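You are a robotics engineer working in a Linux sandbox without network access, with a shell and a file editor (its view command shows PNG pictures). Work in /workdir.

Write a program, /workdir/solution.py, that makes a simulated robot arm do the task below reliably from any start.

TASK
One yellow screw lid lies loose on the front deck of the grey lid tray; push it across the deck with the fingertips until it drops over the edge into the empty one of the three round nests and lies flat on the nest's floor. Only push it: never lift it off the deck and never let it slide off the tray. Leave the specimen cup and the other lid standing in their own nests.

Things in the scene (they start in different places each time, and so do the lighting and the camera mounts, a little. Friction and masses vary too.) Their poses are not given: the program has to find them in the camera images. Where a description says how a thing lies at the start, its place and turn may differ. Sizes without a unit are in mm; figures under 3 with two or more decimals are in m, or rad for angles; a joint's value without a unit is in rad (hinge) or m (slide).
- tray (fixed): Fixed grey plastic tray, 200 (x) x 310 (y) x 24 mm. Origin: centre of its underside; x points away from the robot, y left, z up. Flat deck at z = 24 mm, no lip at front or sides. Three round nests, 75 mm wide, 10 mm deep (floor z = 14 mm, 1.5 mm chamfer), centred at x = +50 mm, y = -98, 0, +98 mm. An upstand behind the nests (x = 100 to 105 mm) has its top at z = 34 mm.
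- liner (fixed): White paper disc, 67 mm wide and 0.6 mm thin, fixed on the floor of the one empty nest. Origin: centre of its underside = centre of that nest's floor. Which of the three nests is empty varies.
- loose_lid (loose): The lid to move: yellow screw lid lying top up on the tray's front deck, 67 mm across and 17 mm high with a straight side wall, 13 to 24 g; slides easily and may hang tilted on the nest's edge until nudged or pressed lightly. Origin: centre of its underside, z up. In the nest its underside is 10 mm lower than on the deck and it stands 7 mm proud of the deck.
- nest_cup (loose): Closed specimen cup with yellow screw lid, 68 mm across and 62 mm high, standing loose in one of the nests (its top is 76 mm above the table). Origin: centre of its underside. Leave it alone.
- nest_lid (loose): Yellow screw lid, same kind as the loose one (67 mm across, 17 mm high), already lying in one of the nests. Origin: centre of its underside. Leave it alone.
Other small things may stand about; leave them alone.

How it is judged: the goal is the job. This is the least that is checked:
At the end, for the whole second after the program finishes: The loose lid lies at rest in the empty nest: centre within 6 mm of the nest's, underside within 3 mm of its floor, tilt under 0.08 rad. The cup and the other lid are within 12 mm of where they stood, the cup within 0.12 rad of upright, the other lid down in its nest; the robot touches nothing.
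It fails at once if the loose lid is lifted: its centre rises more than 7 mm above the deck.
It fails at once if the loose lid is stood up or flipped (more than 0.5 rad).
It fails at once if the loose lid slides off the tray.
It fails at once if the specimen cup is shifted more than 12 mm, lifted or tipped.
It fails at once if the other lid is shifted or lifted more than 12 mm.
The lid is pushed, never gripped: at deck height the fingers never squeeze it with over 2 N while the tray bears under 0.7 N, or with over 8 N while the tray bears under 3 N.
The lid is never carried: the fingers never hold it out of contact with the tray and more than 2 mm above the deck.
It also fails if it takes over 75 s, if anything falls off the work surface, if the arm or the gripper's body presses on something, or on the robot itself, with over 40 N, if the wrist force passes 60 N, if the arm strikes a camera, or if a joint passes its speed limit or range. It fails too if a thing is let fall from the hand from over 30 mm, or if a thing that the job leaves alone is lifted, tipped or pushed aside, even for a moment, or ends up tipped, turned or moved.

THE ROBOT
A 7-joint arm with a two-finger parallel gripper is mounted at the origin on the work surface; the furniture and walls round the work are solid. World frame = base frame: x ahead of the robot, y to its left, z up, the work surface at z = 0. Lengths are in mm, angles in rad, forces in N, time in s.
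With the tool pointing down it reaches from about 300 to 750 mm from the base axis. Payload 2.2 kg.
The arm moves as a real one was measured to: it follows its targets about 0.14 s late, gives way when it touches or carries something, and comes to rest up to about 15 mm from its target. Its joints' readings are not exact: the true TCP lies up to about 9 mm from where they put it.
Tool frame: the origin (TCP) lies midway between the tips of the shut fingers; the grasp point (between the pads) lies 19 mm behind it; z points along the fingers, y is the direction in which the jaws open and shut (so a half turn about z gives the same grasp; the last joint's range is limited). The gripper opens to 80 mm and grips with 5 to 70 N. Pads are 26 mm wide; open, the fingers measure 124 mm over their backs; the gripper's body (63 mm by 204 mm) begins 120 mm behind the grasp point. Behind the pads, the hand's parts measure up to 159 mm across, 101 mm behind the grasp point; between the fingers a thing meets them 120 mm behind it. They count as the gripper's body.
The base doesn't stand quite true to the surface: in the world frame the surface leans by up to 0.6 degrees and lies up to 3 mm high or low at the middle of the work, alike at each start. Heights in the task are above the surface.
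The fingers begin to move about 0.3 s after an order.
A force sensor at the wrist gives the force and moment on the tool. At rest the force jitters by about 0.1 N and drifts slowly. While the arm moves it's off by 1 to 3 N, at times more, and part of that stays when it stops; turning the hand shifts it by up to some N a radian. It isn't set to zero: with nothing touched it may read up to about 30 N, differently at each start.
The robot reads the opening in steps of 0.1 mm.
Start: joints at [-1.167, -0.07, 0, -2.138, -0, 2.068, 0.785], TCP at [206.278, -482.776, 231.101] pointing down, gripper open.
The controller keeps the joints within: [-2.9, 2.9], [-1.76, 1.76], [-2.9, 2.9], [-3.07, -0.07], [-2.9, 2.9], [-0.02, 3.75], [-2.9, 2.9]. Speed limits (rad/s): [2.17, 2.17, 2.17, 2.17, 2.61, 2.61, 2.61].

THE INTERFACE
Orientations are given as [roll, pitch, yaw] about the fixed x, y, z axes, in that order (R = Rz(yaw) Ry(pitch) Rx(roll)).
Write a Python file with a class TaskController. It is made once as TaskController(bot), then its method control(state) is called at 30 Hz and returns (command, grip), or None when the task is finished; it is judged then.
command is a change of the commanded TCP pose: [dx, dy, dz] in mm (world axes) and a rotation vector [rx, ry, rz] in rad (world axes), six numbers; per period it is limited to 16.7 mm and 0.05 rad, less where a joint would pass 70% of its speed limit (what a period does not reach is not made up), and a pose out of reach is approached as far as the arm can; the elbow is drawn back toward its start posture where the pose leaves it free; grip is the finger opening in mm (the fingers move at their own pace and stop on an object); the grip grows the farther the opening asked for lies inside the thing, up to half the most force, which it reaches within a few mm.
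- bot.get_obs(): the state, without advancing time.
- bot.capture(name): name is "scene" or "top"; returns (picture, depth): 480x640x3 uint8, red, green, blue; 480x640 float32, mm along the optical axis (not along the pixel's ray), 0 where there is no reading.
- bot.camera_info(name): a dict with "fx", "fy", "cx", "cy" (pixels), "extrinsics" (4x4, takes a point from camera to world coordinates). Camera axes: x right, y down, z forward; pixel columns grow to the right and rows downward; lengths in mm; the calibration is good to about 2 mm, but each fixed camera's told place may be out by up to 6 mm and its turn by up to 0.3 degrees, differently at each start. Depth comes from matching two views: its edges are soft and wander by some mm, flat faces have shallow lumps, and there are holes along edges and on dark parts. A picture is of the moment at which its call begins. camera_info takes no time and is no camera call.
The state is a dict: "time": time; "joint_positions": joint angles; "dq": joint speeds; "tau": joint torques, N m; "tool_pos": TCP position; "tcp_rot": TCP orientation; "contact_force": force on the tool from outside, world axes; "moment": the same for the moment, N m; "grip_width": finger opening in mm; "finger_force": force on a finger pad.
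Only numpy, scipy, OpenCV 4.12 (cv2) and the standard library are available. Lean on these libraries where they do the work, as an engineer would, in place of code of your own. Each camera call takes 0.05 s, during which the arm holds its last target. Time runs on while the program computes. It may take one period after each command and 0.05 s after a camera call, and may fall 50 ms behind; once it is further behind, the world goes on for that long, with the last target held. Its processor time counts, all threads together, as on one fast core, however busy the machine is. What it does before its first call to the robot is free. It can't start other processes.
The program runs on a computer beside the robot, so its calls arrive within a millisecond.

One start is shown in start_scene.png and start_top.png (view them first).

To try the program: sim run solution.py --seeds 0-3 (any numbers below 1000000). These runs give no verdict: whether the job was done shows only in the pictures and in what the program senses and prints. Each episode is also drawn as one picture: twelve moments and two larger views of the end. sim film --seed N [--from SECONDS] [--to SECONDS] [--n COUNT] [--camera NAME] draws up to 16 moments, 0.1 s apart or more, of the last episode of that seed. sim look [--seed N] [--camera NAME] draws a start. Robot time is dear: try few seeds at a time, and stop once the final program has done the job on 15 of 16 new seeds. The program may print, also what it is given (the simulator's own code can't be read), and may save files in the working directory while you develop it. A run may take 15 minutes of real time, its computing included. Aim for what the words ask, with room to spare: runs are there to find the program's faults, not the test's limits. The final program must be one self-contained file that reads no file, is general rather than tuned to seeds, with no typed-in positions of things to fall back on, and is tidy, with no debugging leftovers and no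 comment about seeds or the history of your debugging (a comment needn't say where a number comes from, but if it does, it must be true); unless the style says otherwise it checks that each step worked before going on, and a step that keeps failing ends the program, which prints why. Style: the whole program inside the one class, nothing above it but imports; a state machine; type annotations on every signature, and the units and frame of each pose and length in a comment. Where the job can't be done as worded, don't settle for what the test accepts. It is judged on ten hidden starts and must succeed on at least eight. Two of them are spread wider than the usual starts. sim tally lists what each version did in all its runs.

View /workdir/start_scene.png

View /workdir/start_top.png

```bash
cd /workdir; ls -la; sim --help; sim run --help; python3 -V; nproc
```

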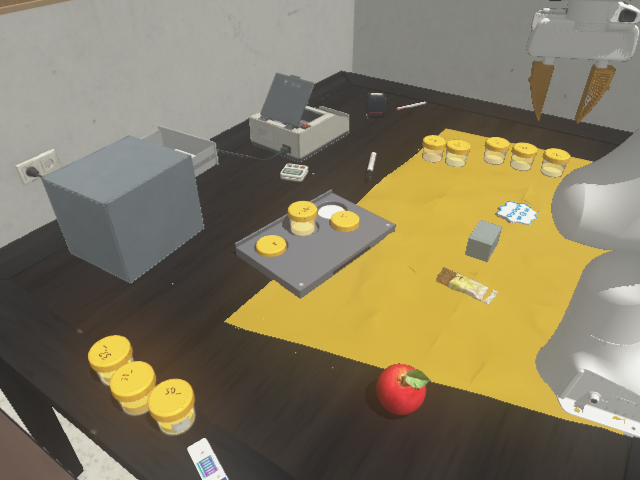

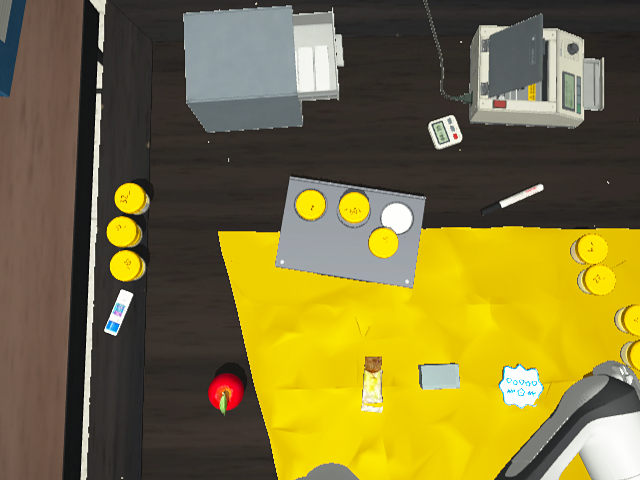

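```text
total 648
drwxr-xr-x  3 agent agent   4096 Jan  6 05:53 .
drwxr-xr-x 23 root  root    4096 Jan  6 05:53 ..
drwxr-xr-x  2 agent agent   4096 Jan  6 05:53 pics
-rw-r--r--  1 agent agent 316917 Jan  1  1970 start_scene.png
-rw-r--r--  1 agent agent 329703 Jan  1  1970 start_top.png
usage: sim [-h] {run,look,film,tally} ...

positional arguments:
  {run,look,film,tally}

options:
  -h, --help            show this help message and exit
usage: sim run [-h] [--seeds SEEDS] [--film] program

positional arguments:
  program

options:
  -h, --help     show this help message and exit
  --seeds SEEDS
  --film
Python 3.13.15
4
```

```bash
cd /workdir; mkdir -p data; cat > grab.py <<'E'
import numpy as np, pickle, time, os
class TaskController:
    def __init__(s, bot):
        s.bot=bot
    def control(s, st):
        d={'st':st}
        for n in ('top','scene'):
            d[n]=[s.bot.capture(n) for _ in range(3)]; d[n+'_i']=s.bot.camera_info(n)
        k=len(os.listdir('data'))
        pickle.dump(d,open(f'data/g{k}.pkl','wb'))
        print(k, st, d['top_i'], d['scene_i'])
        return None
E
sim run grab.py --seeds 0-5; sim look --help; sim film --help; ls data pics
```

```text
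seed 0: ran (1.6 s)
  peaks (forces smoothed over 0.04 s; joint_speed as a share of its limit): {'wrist_N': 0.04, 'joint_speed': 0.0}
  printed:
    3 {'time': 0.0, 'joint_positions': array([-1.16700521e+00, -7.06866091e-02,  9.40870565e-06, -2.13826292e+00,
            6.06851086e-08,  2.06785171e+00,  7.85009289e-01]), 'dq': array([-0.00263323, -0.00152202, -0.00249138, -0.00044346,  0.00116748,
            0.00388833,  0.0003863 ]), 'tau': array([ 1.92330917e-01, -2.77484855e+01,  1.84559764e-01,  2.26252476e+01,
            5.61916828e-01,  2.38929015e+00,  2.26846605e-03]), 'tool_pos': array([ 206.26656919, -482.74312304,  231.27611238]), 'tcp_rot': array([ 3.14159204e+00, -2.75396365e-04, -1.16700515e+00]), 'contact_force': array([ 2.39881001,  4.38995612, -7.33910677]), 'moment': array([ 0.1358375 , -0.01214346,  0.03534155]), 'finger_force': 0.0, 'grip_width': 80.497} {'fx': 606.9108985306744, 'fy': 606.9108985306744, 'cx': 331.5739794324407, 'cy': 236.00912597330088, 'extrinsics': array([[ 2.67279074e-03, -9.92504661e-01,  1.22177550e-01,
             4.11575208e+02],
           [-9.99975436e-01, -3.44435739e-03, -6.10435943e-03,
             6.24353988e+00],
           [ 6.47942833e-03, -1.22158233e-01, -9.92489488e-01,
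             1.35063926e+03],
           [ 0.00000000e+00,  0.00000000e+00,  0.00000000e+00,
             1.00000000e+00]])} {'fx': 494.3921405369161, 'fy': 494.3921405369161, 'cx': 318.6551589742795, 'cy': 231.65527715230115, 'extrinsics': array([[-8.43026297e-01, -3.17561732e-01,  4.34121192e-01,
             7.68511457e+01],
           [-5.37724002e-01,  5.16543039e-01, -6.66360402e-01,
             6.76331820e+02],
           [-1.26317168e-02, -7.95196727e-01, -6.06219931e-01,
             6.87076973e+02],
           [ 0.00000000e+00,  0.00000000e+00,  0.00000000e+00,
             1.00000000e+00]])}
seed 1: ran (1.6 s)
  peaks (forces smoothed over 0.04 s; joint_speed as a share of its limit): {'wrist_N': 0.04, 'joint_speed': 0.0}
  printed:
    2 {'time': 0.0, 'joint_positions': array([-1.16699929e+00, -7.06811828e-02,  1.15127953e-06, -2.13826882e+00,
            1.73330811e-06,  2.06786737e+00,  7.84997586e-01]), 'dq': array([-0.00225294, -0.00055621,  0.0024703 ,  0.00180635,  0.00149393,
            0.0019143 ,  0.00113137]), 'tau': array([ 1.96785193e-01, -2.77153414e+01,  2.00493316e-01,  2.26647019e+01,
            5.91441124e-01,  2.40201978e+00,  1.74951941e-03]), 'tool_pos': array([ 206.26658923, -482.74512306,  231.27190278]), 'tcp_rot': array([-3.14159121e+00, -2.79737747e-04, -1.16699656e+00]), 'contact_force': array([ 0.59280285, -4.3423272 , -1.8967308 ]), 'moment': array([ 0.01178159, -0.00710988,  0.00354335]), 'finger_force': 0.0, 'grip_width': 80.497} {'fx': 606.9108985306744, 'fy': 606.9108985306744, 'cx': 331.5739794324407, 'cy': 236.00912597330088, 'extrinsics': array([[-1.91712049e-02, -9.95029922e-01,  9.77134565e-02,
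             4.11321540e+02],
           [-9.99773328e-01,  1.81734009e-02, -1.10914259e-02,
            -4.46725755e+00],
           [ 9.26051486e-03, -9.79039436e-02, -9.95152783e-01,
             1.34620559e+03],
           [ 0.00000000e+00,  0.00000000e+00,  0.00000000e+00,
             1.00000000e+00]])} {'fx': 494.3921405369161, 'fy': 494.3921405369161, 'cx': 318.6551589742795, 'cy': 231.65527715230115, 'extrinsics': array([[-8.15913479e-01, -3.54165357e-01,  4.57003385e-01,
             9.30395038e+01],
           [-5.78163181e-01,  4.94945921e-01, -6.48656975e-01,
             6.94728317e+02],
           [ 3.53986795e-03, -7.93470500e-01, -6.08598418e-01,
             6.89554292e+02],
           [ 0.00000000e+00,  0.00000000e+00,  0.00000000e+00,
             1.00000000e+00]])}
seed 2: ran (1.6 s)
  peaks (forces smoothed over 0.04 s; joint_speed as a share of its limit): {'wrist_N': 0.04, 'joint_speed': 0.0}
  printed:
    0 {'time': 0.0, 'joint_positions': array([-1.16699132e+00, -7.06809801e-02,  4.95945736e-06, -2.13826347e+00,
           -4.70864892e-06,  2.06787212e+00,  7.85001532e-01]), 'dq': array([ 0.00158856,  0.00048141,  0.00122092, -0.0023394 ,  0.00117289,
            0.00058734,  0.00032747]), 'tau': array([  0.19173299, -27.7457639 ,   0.15095692,  22.62488607,
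             0.57099699,   2.39153959,  -0.03358206]), 'tool_pos': array([ 206.27232972, -482.74671669,  231.27469862]), 'tcp_rot': array([ 3.14158816e+00, -2.89626951e-04, -1.16698566e+00]), 'contact_force': array([-0.18132468, -1.52540625, -6.34007256]), 'moment': array([ 0.04300571, -0.08974494,  0.01904114]), 'finger_force': 0.0, 'grip_width': 80.497} {'fx': 606.9108985306744, 'fy': 606.9108985306744, 'cx': 331.5739794324407, 'cy': 236.00912597330088, 'extrinsics': array([[-2.92743236e-02, -9.92520111e-01,  1.18519383e-01,
             3.97787466e+02],
           [-9.99569805e-01,  2.92805878e-02, -1.68881798e-03,
            -1.18607311e+01],
           [-1.79413138e-03, -1.18517835e-01, -9.92950303e-01,
             1.37519977e+03],
           [ 0.00000000e+00,  0.00000000e+00,  0.00000000e+00,
             1.00000000e+00]])} {'fx': 494.3921405369161, 'fy': 494.3921405369161, 'cx': 318.6551589742795, 'cy': 231.65527715230115, 'extrinsics': array([[-8.22517920e-01, -3.53731523e-01,  4.45351862e-01,
             7.22439134e+01],
           [-5.68661894e-01,  4.98591575e-01, -6.54240087e-01,
             6.76070856e+02],
           [ 9.37665616e-03, -7.91378829e-01, -6.11254143e-01,
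             6.95701497e+02],
           [ 0.00000000e+00,  0.00000000e+00,  0.00000000e+00,
             1.00000000e+00]])}
seed 3: ran (1.6 s)
  peaks (forces smoothed over 0.04 s; joint_speed as a share of its limit): {'wrist_N': 0.04, 'joint_speed': 0.0}
  printed:
    1 {'time': 0.0, 'joint_positions': array([-1.16699707e+00, -7.06820455e-02, -9.54449099e-07, -2.13826415e+00,
            9.70240912e-06,  2.06786425e+00,  7.85003399e-01]), 'dq': array([ 2.31065177e-04,  9.94680166e-04, -8.50804165e-04, -1.73388907e-03,
           -8.70677649e-05, -1.64208878e-03, -1.16728179e-05]), 'tau': array([ 2.25382832e-01, -2.77316103e+01,  1.68261059e-01,  2.25946172e+01,
            5.70135308e-01,  2.41077722e+00,  8.66682374e-03]), 'tool_pos': array([ 206.26879556, -482.74536271,  231.27425176]), 'tcp_rot': array([-3.14158406e+00, -2.82149264e-04, -1.16700604e+00]), 'contact_force': array([2.11989346, 0.09962092, 0.40920202]), 'moment': array([-0.00422525, -0.0310428 ,  0.01230848]), 'finger_force': 0.0, 'grip_width': 80.497} {'fx': 606.9108985306744, 'fy': 606.9108985306744, 'cx': 331.5739794324407, 'cy': 236.00912597330088, 'extrinsics': array([[-1.24565111e-02, -9.94377755e-01,  1.05155674e-01,
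             4.13003355e+02],
           [-9.99922252e-01,  1.23275387e-02, -1.87638375e-03,
            -1.23101115e+01],
           [ 5.69523623e-04, -1.05170871e-01, -9.94454003e-01,
             1.37001651e+03],
           [ 0.00000000e+00,  0.00000000e+00,  0.00000000e+00,
             1.00000000e+00]])} {'fx': 494.3921405369161, 'fy': 494.3921405369161, 'cx': 318.6551589742795, 'cy': 231.65527715230115, 'extrinsics': array([[-8.12507563e-01, -3.71540208e-01,  4.49209677e-01,
             8.18250949e+01],
           [-5.82356821e-01,  4.82546921e-01, -6.54223969e-01,
             6.87766044e+02],
           [ 2.63057629e-02, -7.93162242e-01, -6.08441998e-01,
             6.99848400e+02],
           [ 0.00000000e+00,  0.00000000e+00,  0.00000000e+00,
             1.00000000e+00]])}
seed 4: ran (1.6 s)
  peaks (forces smoothed over 0.04 s; joint_speed as a share of its limit): {'wrist_N': 0.04, 'joint_speed': 0.0}
  printed:
    5 {'time': 0.0, 'joint_positions': array([-1.16699790e+00, -7.06809335e-02,  3.28745469e-06, -2.13825940e+00,
            2.96843591e-06,  2.06786385e+00,  7.84990550e-01]), 'dq': array([-7.84515260e-04, -1.59982732e-03, -1.53151084e-03,  1.69884030e-04,
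            9.10353236e-04, -5.80674611e-04, -1.84156944e-05]), 'tau': array([  0.2036273 , -27.77258754,   0.15614915,  22.6309643 ,
             0.55505767,   2.43517305,  -0.0416112 ]), 'tool_pos': array([ 206.26966339, -482.74691452,  231.27584008]), 'tcp_rot': array([-3.14159028e+00, -2.85381432e-04, -1.16698658e+00]), 'contact_force': array([-5.39858178, -0.54990402, -1.57644184]), 'moment': array([-0.01768783,  0.14230225,  0.04853526]), 'finger_force': 0.0, 'grip_width': 80.497} {'fx': 606.9108985306744, 'fy': 606.9108985306744, 'cx': 331.5739794324407, 'cy': 236.00912597330088, 'extrinsics': array([[-3.27004202e-02, -9.91734041e-01,  1.24073668e-01,
             4.13488778e+02],
           [-9.99421372e-01,  3.12835154e-02, -1.33515174e-02,
            -6.27596244e+00],
           [ 9.35969376e-03, -1.24438476e-01, -9.92183180e-01,
             1.34279688e+03],
           [ 0.00000000e+00,  0.00000000e+00,  0.00000000e+00,
             1.00000000e+00]])} {'fx': 494.3921405369161, 'fy': 494.3921405369161, 'cx': 318.6551589742795, 'cy': 231.65527715230115, 'extrinsics': array([[-8.23792956e-01, -3.58085355e-01,  4.39477012e-01,
             8.83898382e+01],
           [-5.66698593e-01,  4.99999836e-01, -6.54868589e-01,
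             6.98627443e+02],
           [ 1.47604175e-02, -7.88527135e-01, -6.14822810e-01,
             7.11223451e+02],
           [ 0.00000000e+00,  0.00000000e+00,  0.00000000e+00,
             1.00000000e+00]])}
seed 5: ran (1.6 s)
  peaks (forces smoothed over 0.04 s; joint_speed as a share of its limit): {'wrist_N': 0.04, 'joint_speed': 0.0}
  printed:
    4 {'time': 0.0, 'joint_positions': array([-1.16699662e+00, -7.06872118e-02,  1.74785456e-06, -2.13827318e+00,
            4.09323302e-06,  2.06785641e+00,  7.84988757e-01]), 'dq': array([-0.00130817, -0.00275024,  0.00045324, -0.000484  ,  0.00105926,
           -0.00333972, -0.00152623]), 'tau': array([ 2.17451601e-01, -2.77806377e+01,  1.86526192e-01,  2.25793612e+01,
            5.49076749e-01,  2.38330832e+00,  1.57940505e-02]), 'tool_pos': array([ 206.26683905, -482.73995543,  231.27207439]), 'tcp_rot': array([-3.14158918e+00, -2.70442680e-04, -1.16698559e+00]), 'contact_force': array([ 0.91281573, -5.13008305, -1.03626319]), 'moment': array([-0.35017793, -0.03138101, -0.13932688]), 'finger_force': 0.0, 'grip_width': 80.497} {'fx': 606.9108985306744, 'fy': 606.9108985306744, 'cx': 331.5739794324407, 'cy': 236.00912597330088, 'extrinsics': array([[-1.97337793e-02, -9.91342998e-01,  1.29806158e-01,
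             3.88109693e+02],
           [-9.99786875e-01,  1.87788274e-02, -8.57674605e-03,
            -5.95507895e+00],
           [ 6.06488971e-03, -1.29947744e-01, -9.91502295e-01,
             1.37297480e+03],
           [ 0.00000000e+00,  0.00000000e+00,  0.00000000e+00,
             1.00000000e+00]])} {'fx': 494.3921405369161, 'fy': 494.3921405369161, 'cx': 318.6551589742795, 'cy': 231.65527715230115, 'extrinsics': array([[-8.16840056e-01, -3.35182798e-01,  4.69494212e-01,
             8.37618188e+01],
           [-5.76861798e-01,  4.76973162e-01, -6.63119196e-01,
             7.03996950e+02],
           [-1.66999134e-03, -8.12495597e-01, -5.82964936e-01,
             6.88172294e+02],
           [ 0.00000000e+00,  0.00000000e+00,  0.00000000e+00,
             1.00000000e+00]])}
6 run
usage: sim look [-h] [--seed SEED] [--camera CAMERA]

options:
  -h, --help       show this help message and exit
  --seed SEED
  --camera CAMERA
usage: sim film [-h] [--seed SEED] [--from START] [--to STOP] [--n N]
                [--camera CAMERA]

options:
  -h, --help       show this help message and exit
  --seed SEED
  --from START
  --to STOP
  --n N
  --camera CAMERA
data:
g0.pkl
g1.pkl
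g2.pkl
g3.pkl
g4.pkl
g5.pkl

pics:
```

```bash
cd /workdir; cat > v.py <<'E'
import pickle,numpy as np,cv2
T=[];S=[];D=[]
for k in range(6):
    d=pickle.load(open(f'data/g{k}.pkl','rb'))
    T.append(d['top'][0][0]); S.append(d['scene'][0][0])
    im,z=d['top'][0]; i=d['top_i']; E=i['extrinsics']
    v,u=np.mgrid[:480,:640]
    P=np.stack([(u-i['cx'])/i['fx']*z,(v-i['cy'])/i['fy']*z,z],-1)@E[:3,:3].T+E[:3,3]
    h=cv2.applyColorMap(np.clip((P[...,2]+10)*255/100,0,255).astype(np.uint8),cv2.COLORMAP_TURBO)[...,::-1].copy(); h[z==0]=0
    D.append(cv2.resize(h[120:360,180:500],None,fx=2,fy=2,interpolation=0))
    print([np.std((d['top'][0][1]-d['top'][j][1])[(z>0)&(d['top'][j][1]>0)]) for j in (1,2)])
for n,L in (('T',T),('S',S),('D',D)):
    cv2.imwrite(f'pics/{n}.png',np.vstack([np.hstack(L[:3]),np.hstack(L[3:])])[...,::-1])
E
python3 v.py; ls run pics
```

View /workdir/pics/T.png

View /workdir/pics/S.png

View /workdir/pics/D.png

```text
[np.float32(5.3973403), np.float32(5.565547)]
[np.float32(5.91848), np.float32(5.5270514)]
[np.float32(5.7848444), np.float32(5.381029)]
[np.float32(5.5383825), np.float32(5.5376706)]
[np.float32(5.6931286), np.float32(5.7193437)]
[np.float32(5.312809), np.float32(5.525104)]
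pics:
D.png
S.png
T.png
ls: cannot access 'run': No such file or directory
```

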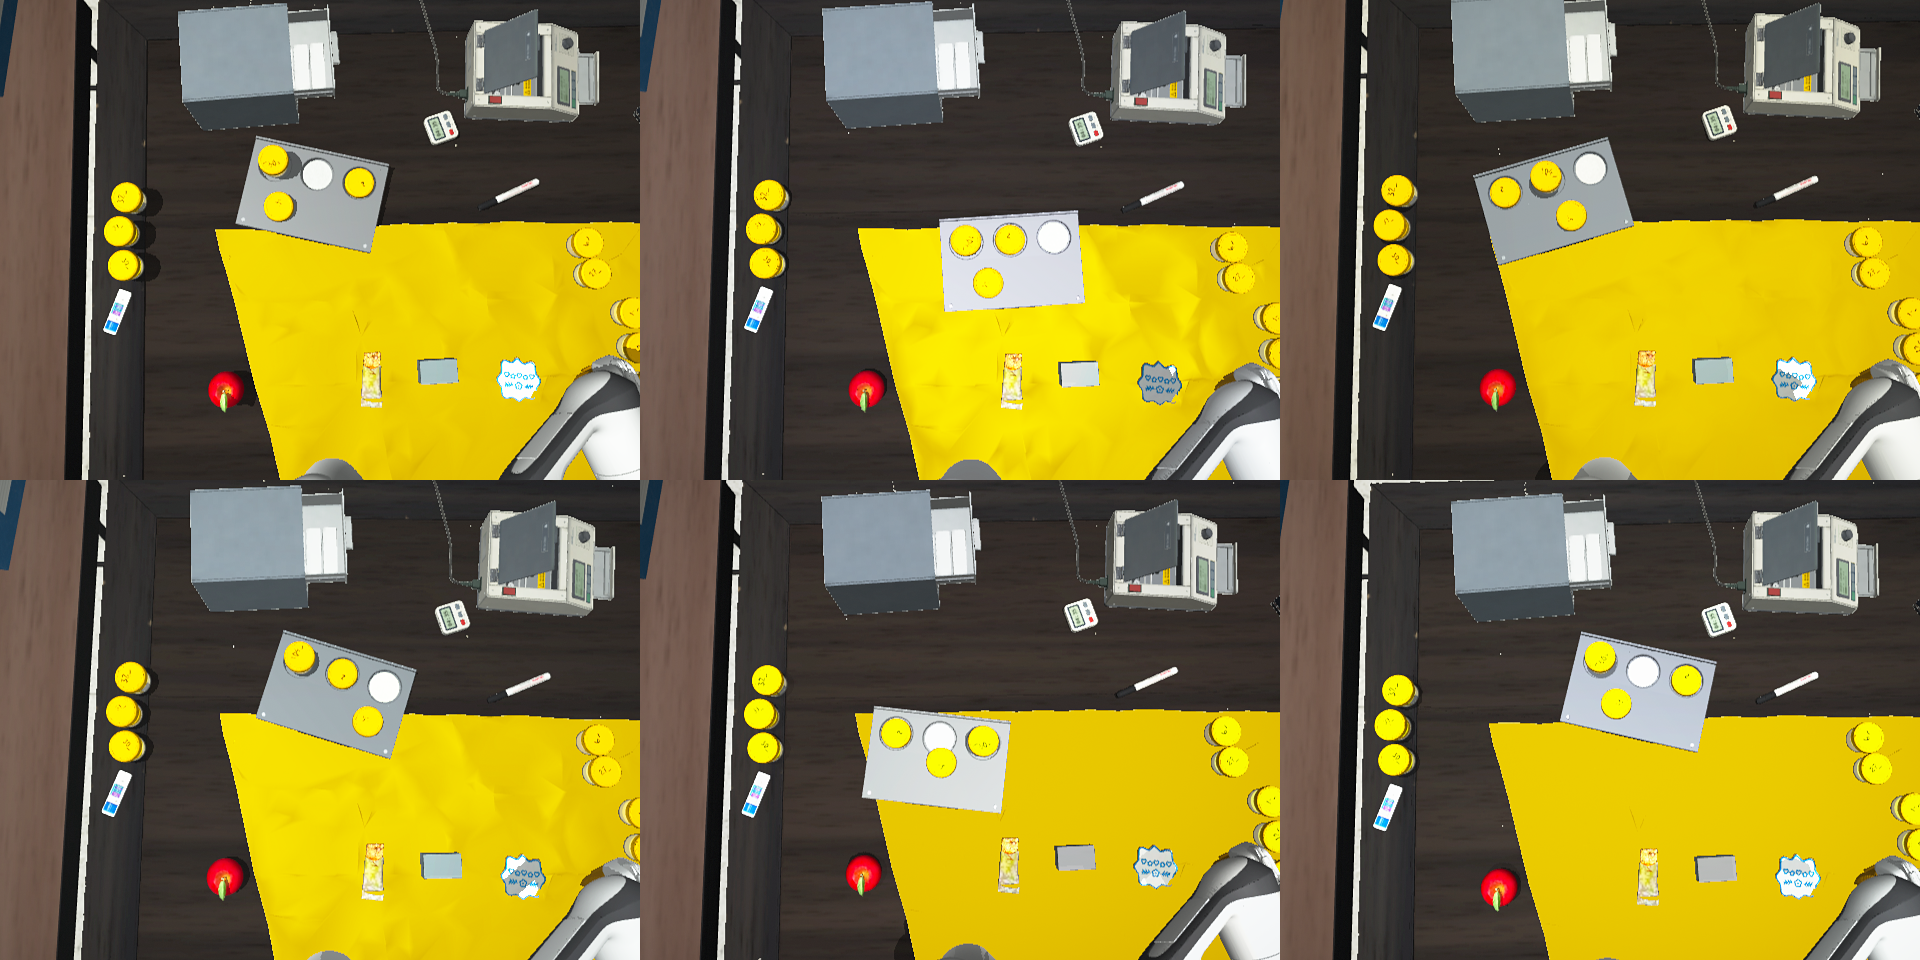

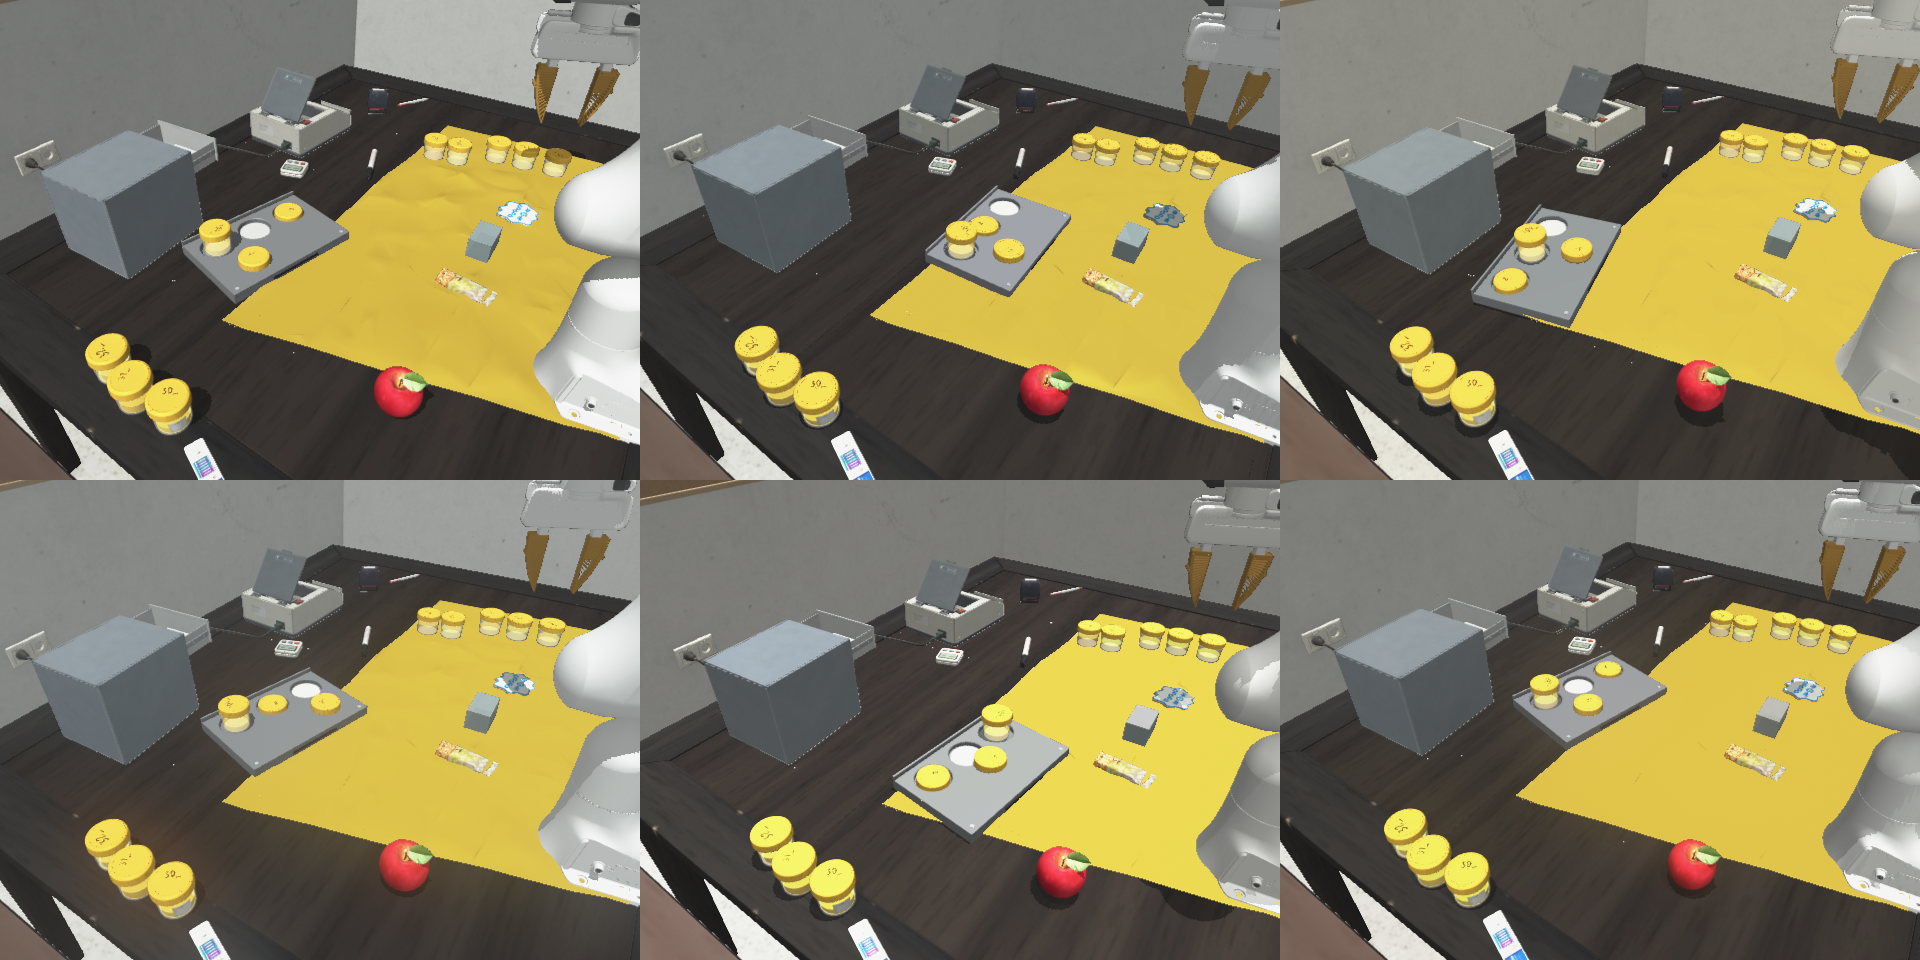

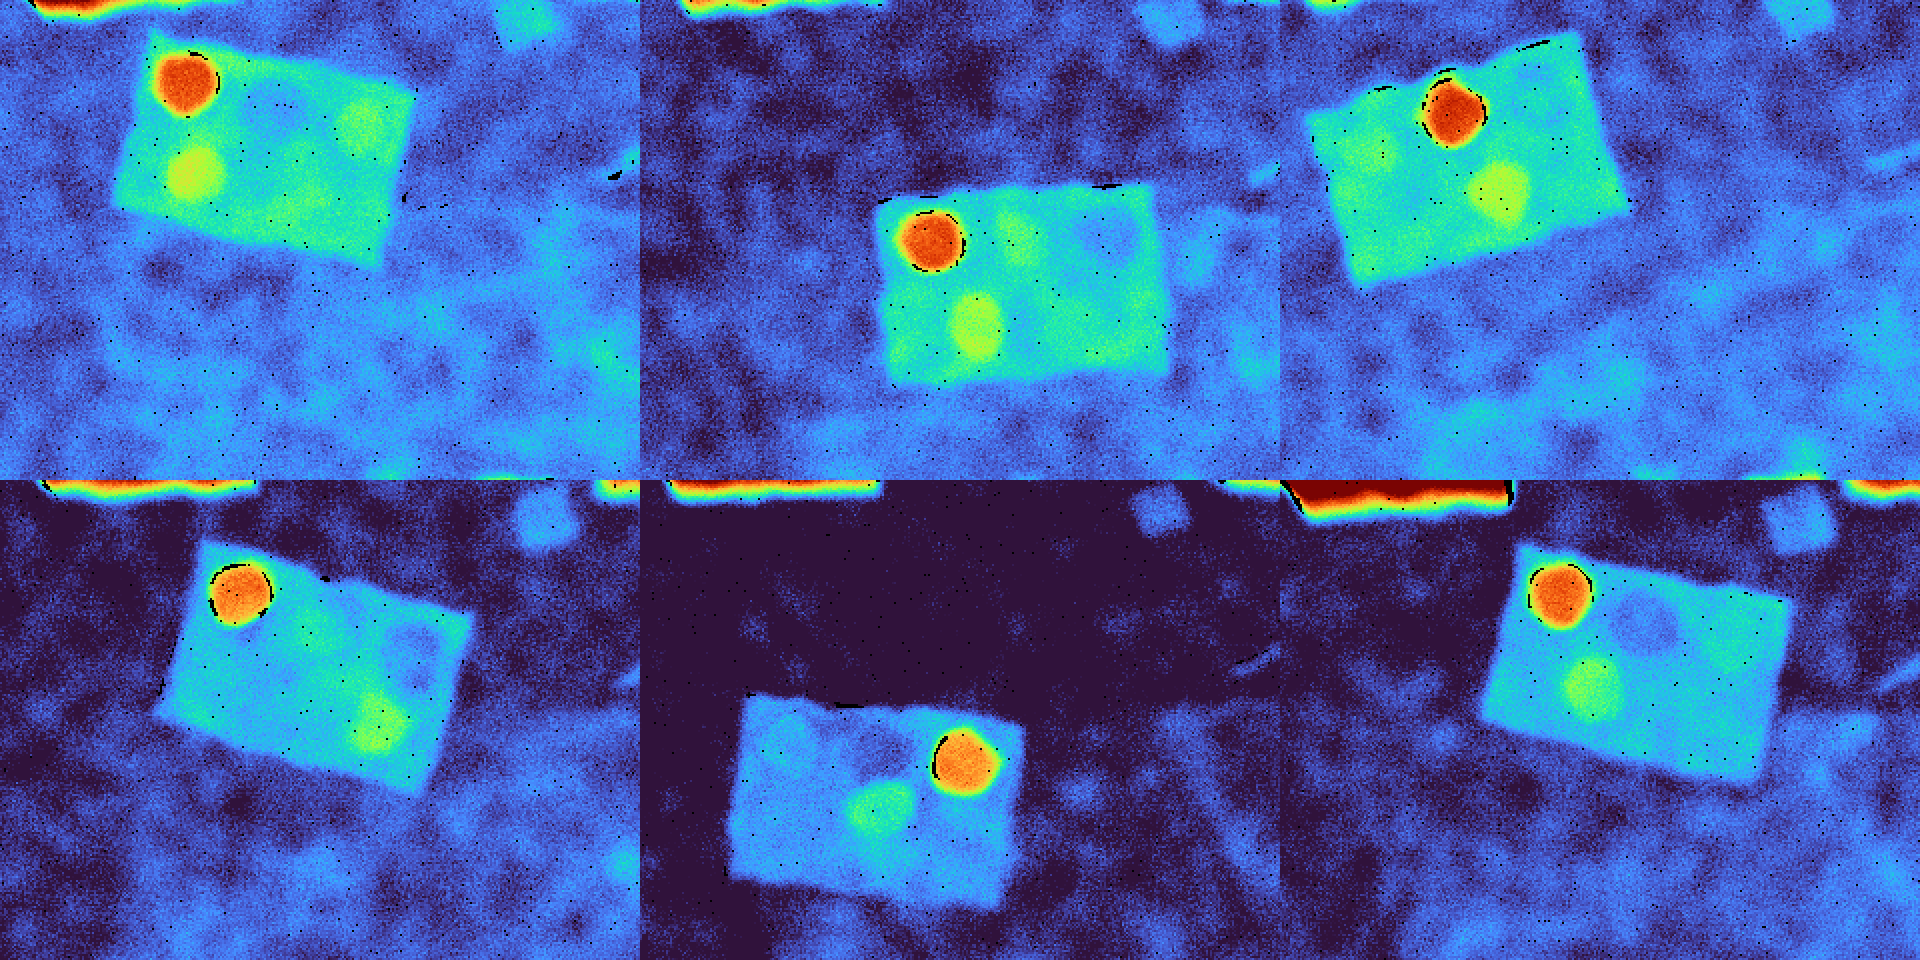

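```bash
cd /workdir; cat > v2.py <<'E'
import pickle,numpy as np,cv2
L=[]
def ortho(im,i,z,x0,x1,y0,y1,s):
    X,Y=np.meshgrid(np.arange(x1,x0,-s),np.arange(y1,y0,-s),indexing='ij')
    E=i['extrinsics'];P=(np.stack([X,Y,X*0+z],-1)-E[:3,3])@E[:3,:3]
    return cv2.remap(im,(P[...,0]/P[...,2]*i['fx']+i['cx']).astype('f4'),(P[...,1]/P[...,2]*i['fy']+i['cy']).astype('f4'),cv2.INTER_LINEAR)
for k in range(6):
    d=pickle.load(open(f'data/g{k}.pkl','rb'))
    L.append(ortho(d['top'][0][0],d['top_i'],24,380,830,-230,280,0.8))
    im,z=d['top'][0]; i=d['top_i']; E=i['extrinsics']
    v,u=np.mgrid[:480,:640]
    P=np.stack([(u-i['cx'])/i['fx']*z,(v-i['cy'])/i['fy']*z,z],-1)@E[:3,:3].T+E[:3,3]
    B=P[(P[...,2]>100)&(P[...,0]>650)&(abs(P[...,1]-150)<200)]
    print(np.percentile(B,[1,99],axis=0).round())
cv2.imwrite('pics/O.png',np.vstack([np.hstack(L[:3]),np.hstack(L[3:])])[...,::-1])
cv2.imwrite('pics/F.png',cv2.resize(d['scene'][0][0][:140,500:],None,fx=6,fy=6,interpolation=cv2.INTER_CUBIC)[...,::-1])
E
python3 v2.py
```

View /workdir/pics/O.png

View /workdir/pics/F.png

```text
[[ 816.  -27.  108.]
 [1024.  283.  204.]]
[[ 815.  -28.  108.]
 [1021.  276.  198.]]
[[ 806.  -22.  108.]
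 [1006.  285.  200.]]
[[ 821.  -28.  108.]
 [1027.  277.  196.]]
[[ 814.  -26.  108.]
 [1016.  276.  188.]]
[[ 810.  -24.  108.]
 [1014.  281.  192.]]
```

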